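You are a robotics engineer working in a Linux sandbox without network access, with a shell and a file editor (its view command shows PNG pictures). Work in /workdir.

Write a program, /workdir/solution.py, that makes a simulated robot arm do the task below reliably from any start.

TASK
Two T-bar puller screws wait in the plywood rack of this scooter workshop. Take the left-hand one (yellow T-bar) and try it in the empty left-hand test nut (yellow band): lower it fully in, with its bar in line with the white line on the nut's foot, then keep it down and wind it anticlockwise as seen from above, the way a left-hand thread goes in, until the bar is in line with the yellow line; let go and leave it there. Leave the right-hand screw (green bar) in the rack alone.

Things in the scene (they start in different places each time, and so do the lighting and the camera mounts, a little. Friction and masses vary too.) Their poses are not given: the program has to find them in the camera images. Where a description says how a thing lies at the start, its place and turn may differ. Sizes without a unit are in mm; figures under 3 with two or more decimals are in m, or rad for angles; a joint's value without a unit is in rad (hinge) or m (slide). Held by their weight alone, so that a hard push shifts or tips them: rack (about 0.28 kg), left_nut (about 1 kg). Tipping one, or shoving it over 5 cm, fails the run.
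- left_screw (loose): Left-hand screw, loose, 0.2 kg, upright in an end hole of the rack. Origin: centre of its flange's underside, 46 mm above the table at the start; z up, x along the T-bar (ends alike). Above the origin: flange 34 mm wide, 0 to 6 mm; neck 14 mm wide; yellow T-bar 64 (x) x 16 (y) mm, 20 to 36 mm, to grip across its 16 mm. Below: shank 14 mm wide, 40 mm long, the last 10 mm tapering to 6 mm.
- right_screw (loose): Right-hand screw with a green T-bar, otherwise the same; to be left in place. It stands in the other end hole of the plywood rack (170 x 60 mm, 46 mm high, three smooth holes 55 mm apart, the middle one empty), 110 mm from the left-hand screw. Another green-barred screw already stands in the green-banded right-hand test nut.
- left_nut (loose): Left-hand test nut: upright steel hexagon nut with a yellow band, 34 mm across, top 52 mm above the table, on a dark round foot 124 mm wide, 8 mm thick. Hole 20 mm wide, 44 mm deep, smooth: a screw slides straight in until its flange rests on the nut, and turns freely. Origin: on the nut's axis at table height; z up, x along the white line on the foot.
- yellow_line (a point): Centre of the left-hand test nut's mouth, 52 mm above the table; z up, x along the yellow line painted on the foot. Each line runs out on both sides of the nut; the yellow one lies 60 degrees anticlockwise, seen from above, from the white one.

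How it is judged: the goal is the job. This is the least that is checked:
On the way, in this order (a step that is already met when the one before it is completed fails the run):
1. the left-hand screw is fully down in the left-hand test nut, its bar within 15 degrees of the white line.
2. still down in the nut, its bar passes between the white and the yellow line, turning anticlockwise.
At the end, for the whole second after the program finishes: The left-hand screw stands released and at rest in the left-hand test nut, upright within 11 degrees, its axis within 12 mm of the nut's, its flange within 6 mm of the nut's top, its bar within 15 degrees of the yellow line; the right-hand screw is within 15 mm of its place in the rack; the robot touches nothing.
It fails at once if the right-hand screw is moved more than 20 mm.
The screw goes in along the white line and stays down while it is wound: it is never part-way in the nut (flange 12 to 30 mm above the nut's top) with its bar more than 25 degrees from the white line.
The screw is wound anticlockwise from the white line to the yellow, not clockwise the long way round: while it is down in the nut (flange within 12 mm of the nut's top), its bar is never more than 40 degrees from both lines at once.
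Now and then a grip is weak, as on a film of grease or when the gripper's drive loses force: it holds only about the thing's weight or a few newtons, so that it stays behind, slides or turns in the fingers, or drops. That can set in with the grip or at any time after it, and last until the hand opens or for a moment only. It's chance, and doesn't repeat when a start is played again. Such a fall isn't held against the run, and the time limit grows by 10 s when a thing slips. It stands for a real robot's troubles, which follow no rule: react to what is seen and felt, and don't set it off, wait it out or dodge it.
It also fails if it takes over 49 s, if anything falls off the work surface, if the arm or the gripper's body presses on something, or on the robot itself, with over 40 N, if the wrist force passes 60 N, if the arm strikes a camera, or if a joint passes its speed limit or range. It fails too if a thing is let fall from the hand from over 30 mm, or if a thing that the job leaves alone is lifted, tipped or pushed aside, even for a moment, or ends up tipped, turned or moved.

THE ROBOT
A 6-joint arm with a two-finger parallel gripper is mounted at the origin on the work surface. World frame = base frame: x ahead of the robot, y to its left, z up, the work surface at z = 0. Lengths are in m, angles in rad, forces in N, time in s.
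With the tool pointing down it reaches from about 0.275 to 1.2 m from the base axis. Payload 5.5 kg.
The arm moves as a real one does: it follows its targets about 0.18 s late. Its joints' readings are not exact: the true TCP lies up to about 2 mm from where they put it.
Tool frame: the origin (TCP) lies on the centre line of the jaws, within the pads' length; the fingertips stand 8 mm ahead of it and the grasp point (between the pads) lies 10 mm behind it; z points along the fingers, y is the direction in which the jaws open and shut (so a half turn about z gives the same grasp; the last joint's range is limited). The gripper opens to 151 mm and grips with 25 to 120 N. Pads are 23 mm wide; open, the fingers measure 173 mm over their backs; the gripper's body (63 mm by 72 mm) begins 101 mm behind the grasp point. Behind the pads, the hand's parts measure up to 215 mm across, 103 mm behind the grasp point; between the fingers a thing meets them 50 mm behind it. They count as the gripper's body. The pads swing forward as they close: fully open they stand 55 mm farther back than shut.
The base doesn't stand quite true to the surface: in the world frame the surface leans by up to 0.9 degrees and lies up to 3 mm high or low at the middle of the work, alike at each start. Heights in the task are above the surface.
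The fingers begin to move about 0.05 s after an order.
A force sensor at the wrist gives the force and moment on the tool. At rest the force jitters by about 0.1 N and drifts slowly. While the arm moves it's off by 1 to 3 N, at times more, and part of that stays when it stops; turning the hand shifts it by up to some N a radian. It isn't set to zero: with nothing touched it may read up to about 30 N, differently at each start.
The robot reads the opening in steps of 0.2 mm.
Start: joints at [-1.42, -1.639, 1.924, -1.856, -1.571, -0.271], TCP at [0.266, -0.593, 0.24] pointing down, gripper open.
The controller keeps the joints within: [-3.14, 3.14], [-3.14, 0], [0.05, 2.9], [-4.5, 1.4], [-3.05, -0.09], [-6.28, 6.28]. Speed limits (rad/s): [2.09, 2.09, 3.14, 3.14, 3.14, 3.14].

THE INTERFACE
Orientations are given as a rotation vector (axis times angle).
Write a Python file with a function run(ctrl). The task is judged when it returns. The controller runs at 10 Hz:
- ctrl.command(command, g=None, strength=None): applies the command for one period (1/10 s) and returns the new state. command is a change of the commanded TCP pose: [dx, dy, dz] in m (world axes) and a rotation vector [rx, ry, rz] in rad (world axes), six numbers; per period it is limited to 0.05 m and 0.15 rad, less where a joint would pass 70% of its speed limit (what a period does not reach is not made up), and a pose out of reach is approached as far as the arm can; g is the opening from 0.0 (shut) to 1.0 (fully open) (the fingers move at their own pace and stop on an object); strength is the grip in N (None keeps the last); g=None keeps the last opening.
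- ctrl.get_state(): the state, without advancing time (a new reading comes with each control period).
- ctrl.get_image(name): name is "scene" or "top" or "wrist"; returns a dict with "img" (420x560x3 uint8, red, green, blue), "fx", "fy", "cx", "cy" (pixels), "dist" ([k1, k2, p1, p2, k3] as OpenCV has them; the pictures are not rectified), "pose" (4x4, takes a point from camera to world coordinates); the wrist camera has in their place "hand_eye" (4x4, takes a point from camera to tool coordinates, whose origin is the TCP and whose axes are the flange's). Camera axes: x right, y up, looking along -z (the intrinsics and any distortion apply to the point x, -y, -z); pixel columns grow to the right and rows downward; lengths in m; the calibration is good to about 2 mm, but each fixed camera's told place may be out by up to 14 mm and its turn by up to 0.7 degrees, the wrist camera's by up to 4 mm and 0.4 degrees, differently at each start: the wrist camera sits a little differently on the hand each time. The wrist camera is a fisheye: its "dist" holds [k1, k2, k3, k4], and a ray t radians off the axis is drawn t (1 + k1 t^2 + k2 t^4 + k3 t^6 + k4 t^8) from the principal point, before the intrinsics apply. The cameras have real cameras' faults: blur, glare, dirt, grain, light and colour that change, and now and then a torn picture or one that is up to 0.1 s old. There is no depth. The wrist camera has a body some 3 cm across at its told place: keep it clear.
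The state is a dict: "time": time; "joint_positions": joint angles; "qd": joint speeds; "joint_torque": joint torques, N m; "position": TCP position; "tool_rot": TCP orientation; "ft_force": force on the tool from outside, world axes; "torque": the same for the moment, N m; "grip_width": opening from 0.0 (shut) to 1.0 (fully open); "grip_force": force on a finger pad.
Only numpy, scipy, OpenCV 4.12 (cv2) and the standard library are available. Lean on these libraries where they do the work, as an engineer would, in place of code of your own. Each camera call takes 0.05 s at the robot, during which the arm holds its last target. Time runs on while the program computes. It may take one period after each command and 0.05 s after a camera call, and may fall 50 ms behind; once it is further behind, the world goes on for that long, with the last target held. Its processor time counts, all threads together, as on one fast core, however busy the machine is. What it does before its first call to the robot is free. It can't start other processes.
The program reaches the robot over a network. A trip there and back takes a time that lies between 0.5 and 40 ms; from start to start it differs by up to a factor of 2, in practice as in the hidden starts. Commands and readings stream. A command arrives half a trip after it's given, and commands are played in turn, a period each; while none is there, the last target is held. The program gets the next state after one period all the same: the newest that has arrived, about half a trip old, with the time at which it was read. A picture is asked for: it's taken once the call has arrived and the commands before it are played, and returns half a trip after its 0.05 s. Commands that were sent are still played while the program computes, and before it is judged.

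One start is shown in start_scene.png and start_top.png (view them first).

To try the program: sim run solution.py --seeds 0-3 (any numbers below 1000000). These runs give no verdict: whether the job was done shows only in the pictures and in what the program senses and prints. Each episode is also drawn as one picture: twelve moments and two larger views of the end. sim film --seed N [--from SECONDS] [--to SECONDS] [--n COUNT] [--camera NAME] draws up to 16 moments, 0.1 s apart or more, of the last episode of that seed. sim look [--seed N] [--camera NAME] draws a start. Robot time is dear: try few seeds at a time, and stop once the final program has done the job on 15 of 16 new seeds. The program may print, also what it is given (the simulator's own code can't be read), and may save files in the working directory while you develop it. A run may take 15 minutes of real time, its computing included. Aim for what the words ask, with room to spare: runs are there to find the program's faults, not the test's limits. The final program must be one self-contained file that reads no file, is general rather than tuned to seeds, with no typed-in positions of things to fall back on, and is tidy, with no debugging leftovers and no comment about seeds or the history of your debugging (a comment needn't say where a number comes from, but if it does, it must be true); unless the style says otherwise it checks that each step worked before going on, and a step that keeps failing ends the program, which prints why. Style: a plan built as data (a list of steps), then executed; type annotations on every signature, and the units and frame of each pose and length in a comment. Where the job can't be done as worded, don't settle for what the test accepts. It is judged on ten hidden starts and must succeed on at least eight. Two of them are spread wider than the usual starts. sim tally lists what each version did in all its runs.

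```bash
cd /workdir; ls -la; sim --help; sim run --help; sim look --help; sim film --help; python3 -c "import sys,scipy,numpy;print(sys.version,scipy.__version__,numpy.__version__)"; nproc
```

View /workdir/start_scene.png

View /workdir/start_top.png

```text
total 536
drwxr-xr-x  3 agent agent   4096 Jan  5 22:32 .
drwxr-xr-x 23 root  root    4096 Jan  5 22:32 ..
drwxr-xr-x  2 agent agent   4096 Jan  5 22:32 pics
-rw-r--r--  1 agent agent 269636 Jan  1  1970 start_scene.png
-rw-r--r--  1 agent agent 263038 Jan  1  1970 start_top.png
usage: sim [-h] {run,look,film,tally} ...

positional arguments:
  {run,look,film,tally}

options:
  -h, --help            show this help message and exit
usage: sim run [-h] [--seeds SEEDS] [--film] program

positional arguments:
  program

options:
  -h, --help     show this help message and exit
  --seeds SEEDS
  --film
usage: sim look [-h] [--seed SEED] [--camera CAMERA]

options:
  -h, --help       show this help message and exit
  --seed SEED
  --camera CAMERA
usage: sim film [-h] [--seed SEED] [--from START] [--to STOP] [--n N]
                [--camera CAMERA]

options:
  -h, --help       show this help message and exit
  --seed SEED
  --from START
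  --to STOP
  --n N
  --camera CAMERA
3.13.15 (main, Aug  5 2026, 12:25:43) [GCC 15.3.0] 1.16.1 2.3.5
4
```

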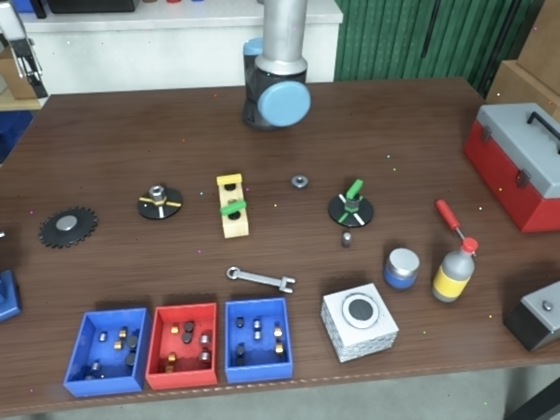

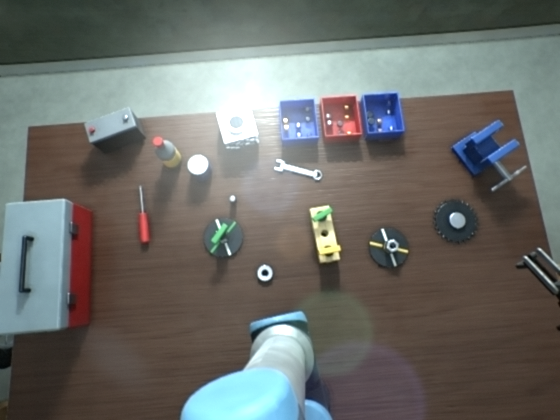

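```bash
cd /workdir; for s in 1 2 3 4 5 6; do sim look --seed $s --camera top; done; sim look --seed 1 --camera wrist; sim look --seed 2; ls pics; sim tally
```

```text
picture: /workdir/pics/look_1.png
picture: /workdir/pics/look_2.png
picture: /workdir/pics/look_3.png
picture: /workdir/pics/look_4.png
picture: /workdir/pics/look_5.png
picture: /workdir/pics/look_6.png
picture: /workdir/pics/look_7.png
picture: /workdir/pics/look_8.png
look_1.png
look_2.png
look_3.png
look_4.png
look_5.png
look_6.png
look_7.png
look_8.png
no runs yet
```

```bash
cd /workdir; python3 -c "
import cv2,numpy as np
I=[cv2.imread(f'pics/look_{i}.png') for i in range(1,9)]
print([i.shape for i in I])
I=[cv2.resize(i,(560,420)) for i in I]+[np.zeros((420,560,3),np.uint8)]
cv2.imwrite('m.png',np.vstack([np.hstack(I[k:k+3]) for k in (0,3,6)]))"
```

View /workdir/m.png

```text
[(420, 560, 3), (420, 560, 3), (420, 560, 3), (420, 560, 3), (420, 560, 3), (420, 560, 3), (420, 560, 3), (420, 560, 3)]
```

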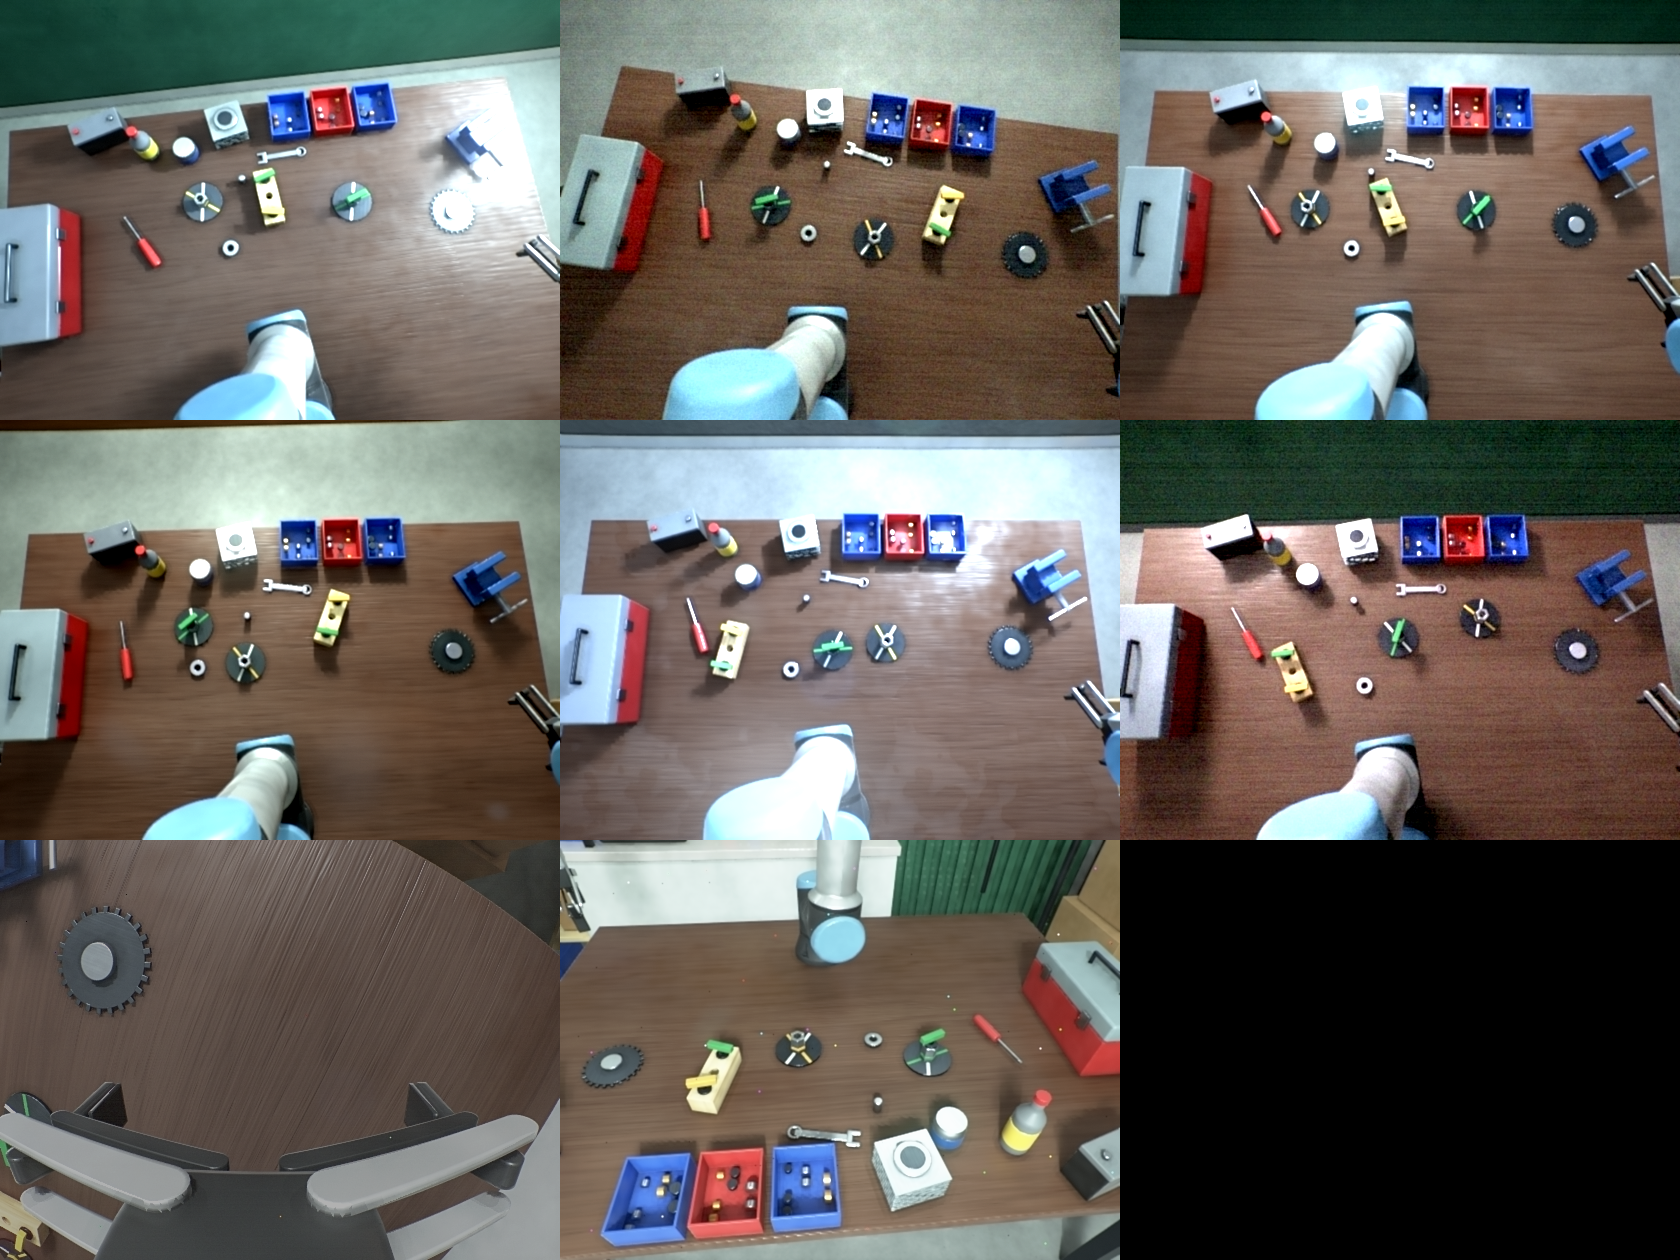

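```bash
cd /workdir; mkdir -p data; cat > probe.py <<'E'
import numpy as np, pickle, time, os
from scipy.spatial.transform import Rotation as R
def run(ctrl):
    np.set_printoptions(precision=4,suppress=True)
    s=ctrl.get_state(); print(s)
    d={n:ctrl.get_image(n) for n in('scene','top','wrist')}
    for n in d: print(n,{k:v for k,v in d[n].items() if k!='img'})
    print(R.from_rotvec(s['tool_rot']).as_matrix())
    d['s']=s
    pickle.dump(d,open(f'data/p0.pkl','wb'))
E
sim run probe.py --seeds 0
```

```text
seed 0: ran (1.51 s)
  peaks (forces smoothed over 0.04 s; joint_speed as a share of its limit): {'wrist_N': 0.03, 'joint_speed': 0.0}
  printed:
    {'time': 0.0, 'joint_positions': array([-1.42  , -1.6387,  1.9242, -1.8563, -1.5708, -0.2711]), 'qd': array([ 0.0015, -0.0004, -0.0016, -0.002 , -0.0008, -0.0005]), 'joint_torque': array([  0.3122, -40.3123, -47.1886,  -4.5263,   0.0191,   0.0015]), 'position': array([ 0.2661, -0.593 ,  0.24  ]), 'tool_rot': array([-2.6373,  1.7071,  0.    ]), 'ft_force': array([  7.5662,  14.6858, -24.6079]), 'torque': array([ 0.4698, -0.024 ,  0.1309]), 'grip_force': 0.0, 'grip_width': 0.9998938992042441}
    scene {'fx': 384.58, 'fy': 384.58, 'cx': 279.5, 'cy': 209.5, 'dist': array([-0.05,  0.06,  0.  ,  0.  ,  0.  ]), 'pose': array([[ 0.104 , -0.6973,  0.7092,  1.2235],
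           [ 0.9945,  0.0666, -0.0804, -0.0811],
           [ 0.0089,  0.7136,  0.7005,  0.7346],
           [ 0.    ,  0.    ,  0.    ,  1.    ]])}
    top {'fx': 381.5233333333333, 'fy': 381.5233333333333, 'cx': 279.5, 'cy': 209.5, 'dist': array([-0.05,  0.06,  0.  ,  0.  ,  0.  ]), 'pose': array([[ 0.017 ,  0.9809, -0.1937,  0.3315],
           [-0.9998,  0.0175,  0.0009,  0.0003],
           [ 0.0043,  0.1936,  0.9811,  1.1967],
           [ 0.    ,  0.    ,  0.    ,  1.    ]])}
    wrist {'fx': 366.8875, 'fy': 366.625, 'cx': 279.5, 'cy': 209.5, 'dist': array([-0.012,  0.   ,  0.   ,  0.   ]), 'hand_eye': array([[ 0.0005,  0.9529,  0.3032,  0.0805],
           [ 1.    , -0.0009,  0.0012,  0.0061],
           [ 0.0014,  0.3032, -0.9529, -0.2153],
           [ 0.    ,  0.    ,  0.    ,  1.    ]])}
    [[ 0.4094 -0.9123 -0.    ]
     [-0.9123 -0.4094  0.    ]
     [-0.     -0.     -1.    ]]
1 run
```

```bash
cd /workdir; cat > probe.py <<'E'
import numpy as np, pickle, zlib
def run(ctrl):
    s=ctrl.get_state()
    d={n:ctrl.get_image(n) for n in('scene','top','wrist')}
    d['s']=s
    k='%08x'%zlib.crc32(d['top']['pose'].tobytes())
    print('KEY',k)
    pickle.dump(d,open(f'data/s_{k}.pkl','wb'))
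E
sim run probe.py --seeds 0-19 > o.txt; python3 - <<'E'
import re,os
for s,k in re.findall(r'seed (\d+):.*?KEY (\w+)',open('o.txt').read(),re.S): os.rename(f'data/s_{k}.pkl',f'data/start{int(s):02d}.pkl')
E
ls data
cat > v.py <<'E'
import pickle,cv2,numpy as np
def proj(c,P):
    T=np.linalg.inv(c['pose']); p=(P@T[:3,:3].T+T[:3,3])*[1,-1,-1]
    x=p[...,:2]/p[...,2:]; r=(x**2).sum(-1,keepdims=True); k=c['dist']
    return (x*(1+k[0]*r+k[1]*r*r)*[c['fx'],c['fy']]+[c['cx'],c['cy']]).astype('f4')
X,Y=np.meshgrid(np.arange(.85,.2,-.003),np.arange(.55,-.55,-.003),indexing='ij')
P=np.stack([X,Y,X*0+.03],-1)
for n in('top','scene'):
    I=[]
    for s in range(20):
        c=pickle.load(open(f'data/start{s:02d}.pkl','rb'))[n]
        I.append(cv2.remap(c['img'],proj(c,P),None,1)[...,::-1])
    cv2.imwrite(n+'.png',np.vstack([np.hstack(I[k:k+4]) for k in range(0,20,4)]))
E
python3 v.py
```

View /workdir/top.png

View /workdir/scene.png

```text
p0.pkl
start00.pkl
start01.pkl
start02.pkl
start03.pkl
start04.pkl
start05.pkl
start06.pkl
start07.pkl
start08.pkl
start09.pkl
start10.pkl
start11.pkl
start12.pkl
start13.pkl
start14.pkl
start15.pkl
start16.pkl
start17.pkl
start18.pkl
start19.pkl
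```

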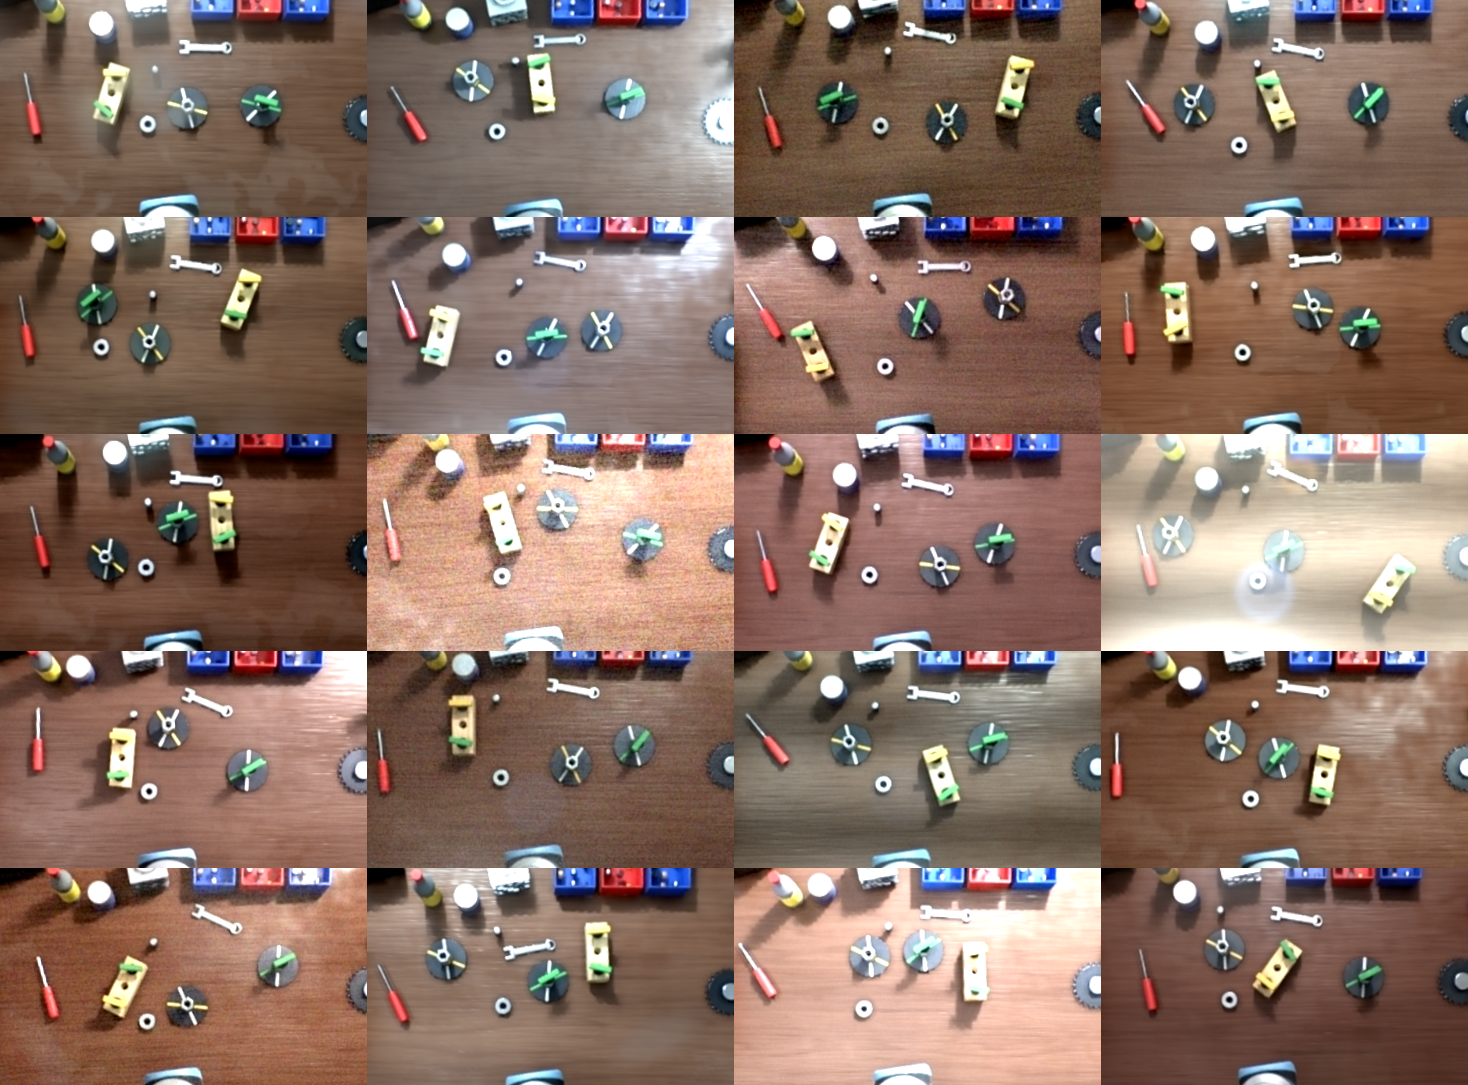

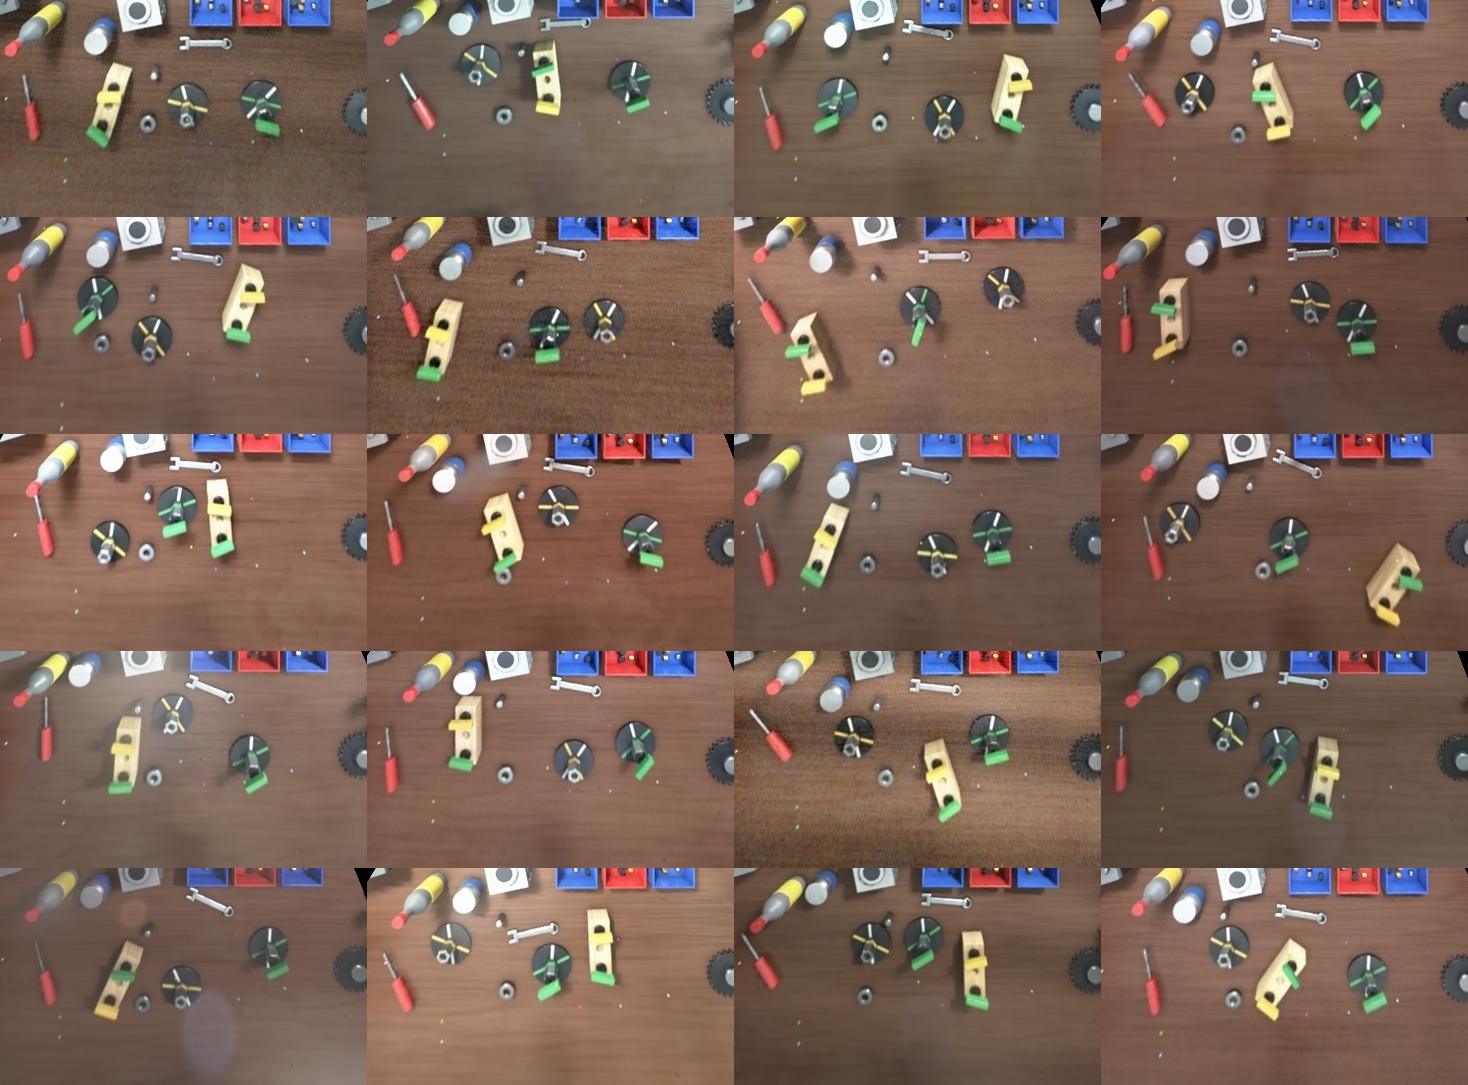

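```bash
cd /workdir; cat > coarse.py <<'E'
import pickle,cv2,numpy as np,time
def proj(c,P):
    T=np.linalg.inv(c['pose']); p=(P@T[:3,:3].T+T[:3,3])*[1,-1,-1]
    x=p[...,:2]/p[...,2:]; r=(x**2).sum(-1,keepdims=True); k=c['dist']
    return (x*(1+k[0]*r+k[1]*r*r)*[c['fx'],c['fy']]+[c['cx'],c['cy']]).astype('f4')
S=.003
X,Y=np.meshgrid(np.arange(.25,.9,S),np.arange(-.6,.6,S))
def rect(c,z): return cv2.remap(c['img'],proj(c,np.stack([X,Y,X*0+z],-1)),None,1,borderMode=cv2.BORDER_REPLICATE).astype('f4')
def disc(r,r0=-1):
    n=int(r/S); g=np.hypot(*np.mgrid[-n:n+1,-n:n+1])*S; return ((g<=r)&(g>r0)).astype('u1')
def screw(c):
    I=rect(c,.076); r,g,b=cv2.split(cv2.GaussianBlur(I,(0,0),1))
    y=cv2.morphologyEx(np.maximum(np.minimum(r,g)-b,0),cv2.MORPH_OPEN,disc(.006)); gr=cv2.morphologyEx(np.maximum(g-np.maximum(r,b),0),cv2.MORPH_OPEN,disc(.006))
    y=cv2.GaussianBlur(y,(0,0),2);
    s=y*np.sqrt(cv2.dilate(gr,disc(.113,.107)))
    return s/s.max()
def feat(I):
    r,g,b=cv2.split(I); return cv2.merge([r,1.5*(r-b),2*(g-r)])
def nut(c):
    F=feat(rect(c,.008)); n=14; y,x=np.mgrid[-n:n+1,-n:n+1]*S; best=0
    for a in np.arange(0,np.pi,np.pi/18):
        T=np.full(x.shape+(3,),50,'f4')
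        for d,col in((0,(220,220,220)),(np.pi/3,(220,190,70))):
            w=np.clip(1.5-abs(-x*np.sin(a+d)+y*np.cos(a+d))/S,0,1)[...,None]; T=T*(1-w)+w*col
        T[np.hypot(x,y)<.018]=(100,100,90)
        best=np.maximum(best,cv2.matchTemplate(F,feat(cv2.GaussianBlur(T.astype('f4'),(0,0),.7)),cv2.TM_CCOEFF_NORMED))
    return np.pad(best,n)
def peaks(ms):
    m=sum(cv2.GaussianBlur(cv2.dilate(m,disc(.02)),(0,0),3) for m in ms)/len(ms); o=[]
    for _ in range(2):
        i=np.unravel_index(m.argmax(),m.shape); o.append((X[i],Y[i],m[i])); m[np.hypot(X-X[i],Y-Y[i])<.09]=0
    return np.array(o)
if __name__=='__main__':
  np.set_printoptions(precision=2,suppress=True,linewidth=200)
  for s in range(20):
    d=pickle.load(open(f'data/start{s:02d}.pkl','rb'));t=time.process_time()
    o=[]
    for f in(screw,nut):
        ms=[f(d[n]) for n in('top','scene')]; p=peaks(ms)
        o+=[p[0],p[1,2].round(2),[int(1e3*np.hypot(*(peaks([m])[0]-p[0])[:2])) for m in ms]]
    print(s,*o,round(time.process_time()-t,2))
E
python3 coarse.py
```

```text
0 [0.61 0.21 1.  ] 0.3 [3, 6] [ 0.52 -0.01  0.56] 0.32 [9, 9] 0.44
1 [0.56 0.02 0.93] 0.2 [21, 21] [0.63 0.23 0.55] 0.32 [15, 15] 0.41
2 [ 0.64 -0.3   0.99] 0.34 [9, 16] [ 0.48 -0.08  0.65] 0.34 [6, 9] 0.4
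3 [0.5  0.01 1.  ] 0.28 [9, 9] [0.54 0.28 0.61] 0.36 [0, 4] 0.41
4 [ 0.65 -0.19  1.  ] 0.27 [12, 3] [0.47 0.1  0.63] 0.35 [6, 9] 0.36
5 [0.54 0.32 1.  ] 0.26 [6, 6] [ 0.51 -0.16  0.57] 0.34 [3, 6] 0.37
6 [0.4  0.29 1.  ] 0.26 [3, 4] [ 0.62 -0.26  0.63] 0.38 [3, 0] 0.42
7 [0.5  0.33 1.  ] 0.34 [0, 3] [ 0.58 -0.08  0.64] 0.35 [8, 6] 0.36
8 [ 0.65 -0.12  0.99] 0.49 [13, 21] [0.49 0.23 0.62] 0.34 [12, 12] 0.39
9 [0.62 0.16 0.97] 0.63 [533, 3] [ 0.62 -0.02  0.57] 0.32 [12, 6] 0.34
10 [0.57 0.24 0.99] 0.23 [6, 16] [ 0.46 -0.06  0.61] 0.34 [8, 6] 0.39
11 [ 0.36 -0.29  0.99] 0.43 [10, 12] [0.56 0.34 0.52] 0.35 [8, 8] 0.35
12 [0.59 0.18 0.98] 0.21 [9, 12] [0.63 0.04 0.56] 0.36 [10, 8] 0.37
13 [0.68 0.26 0.99] 0.25 [10, 10] [ 0.51 -0.07  0.51] 0.36 [9, 10] 0.35
14 [ 0.53 -0.06  1.  ] 0.27 [0, 3] [0.57 0.2  0.61] 0.34 [3, 0] 0.39
15 [ 0.53 -0.13  0.99] 0.3 [10, 10] [0.59 0.18 0.64] 0.37 [4, 3] 0.35
16 [0.46 0.2  0.97] 0.3 [25, 19] [0.46 0.   0.53] 0.33 [19, 19] 0.34
17 [ 0.66 -0.15  0.96] 0.4 [15, 15] [0.6  0.32 0.52] 0.32 [13, 9] 0.35
18 [ 0.59 -0.16  0.93] 0.53 [12, 24] [0.6  0.15 0.54] 0.31 [12, 6] 0.35
19 [0.5  0.05 0.99] 0.2 [15, 17] [0.6  0.18 0.6 ] 0.35 [9, 10] 0.34
```

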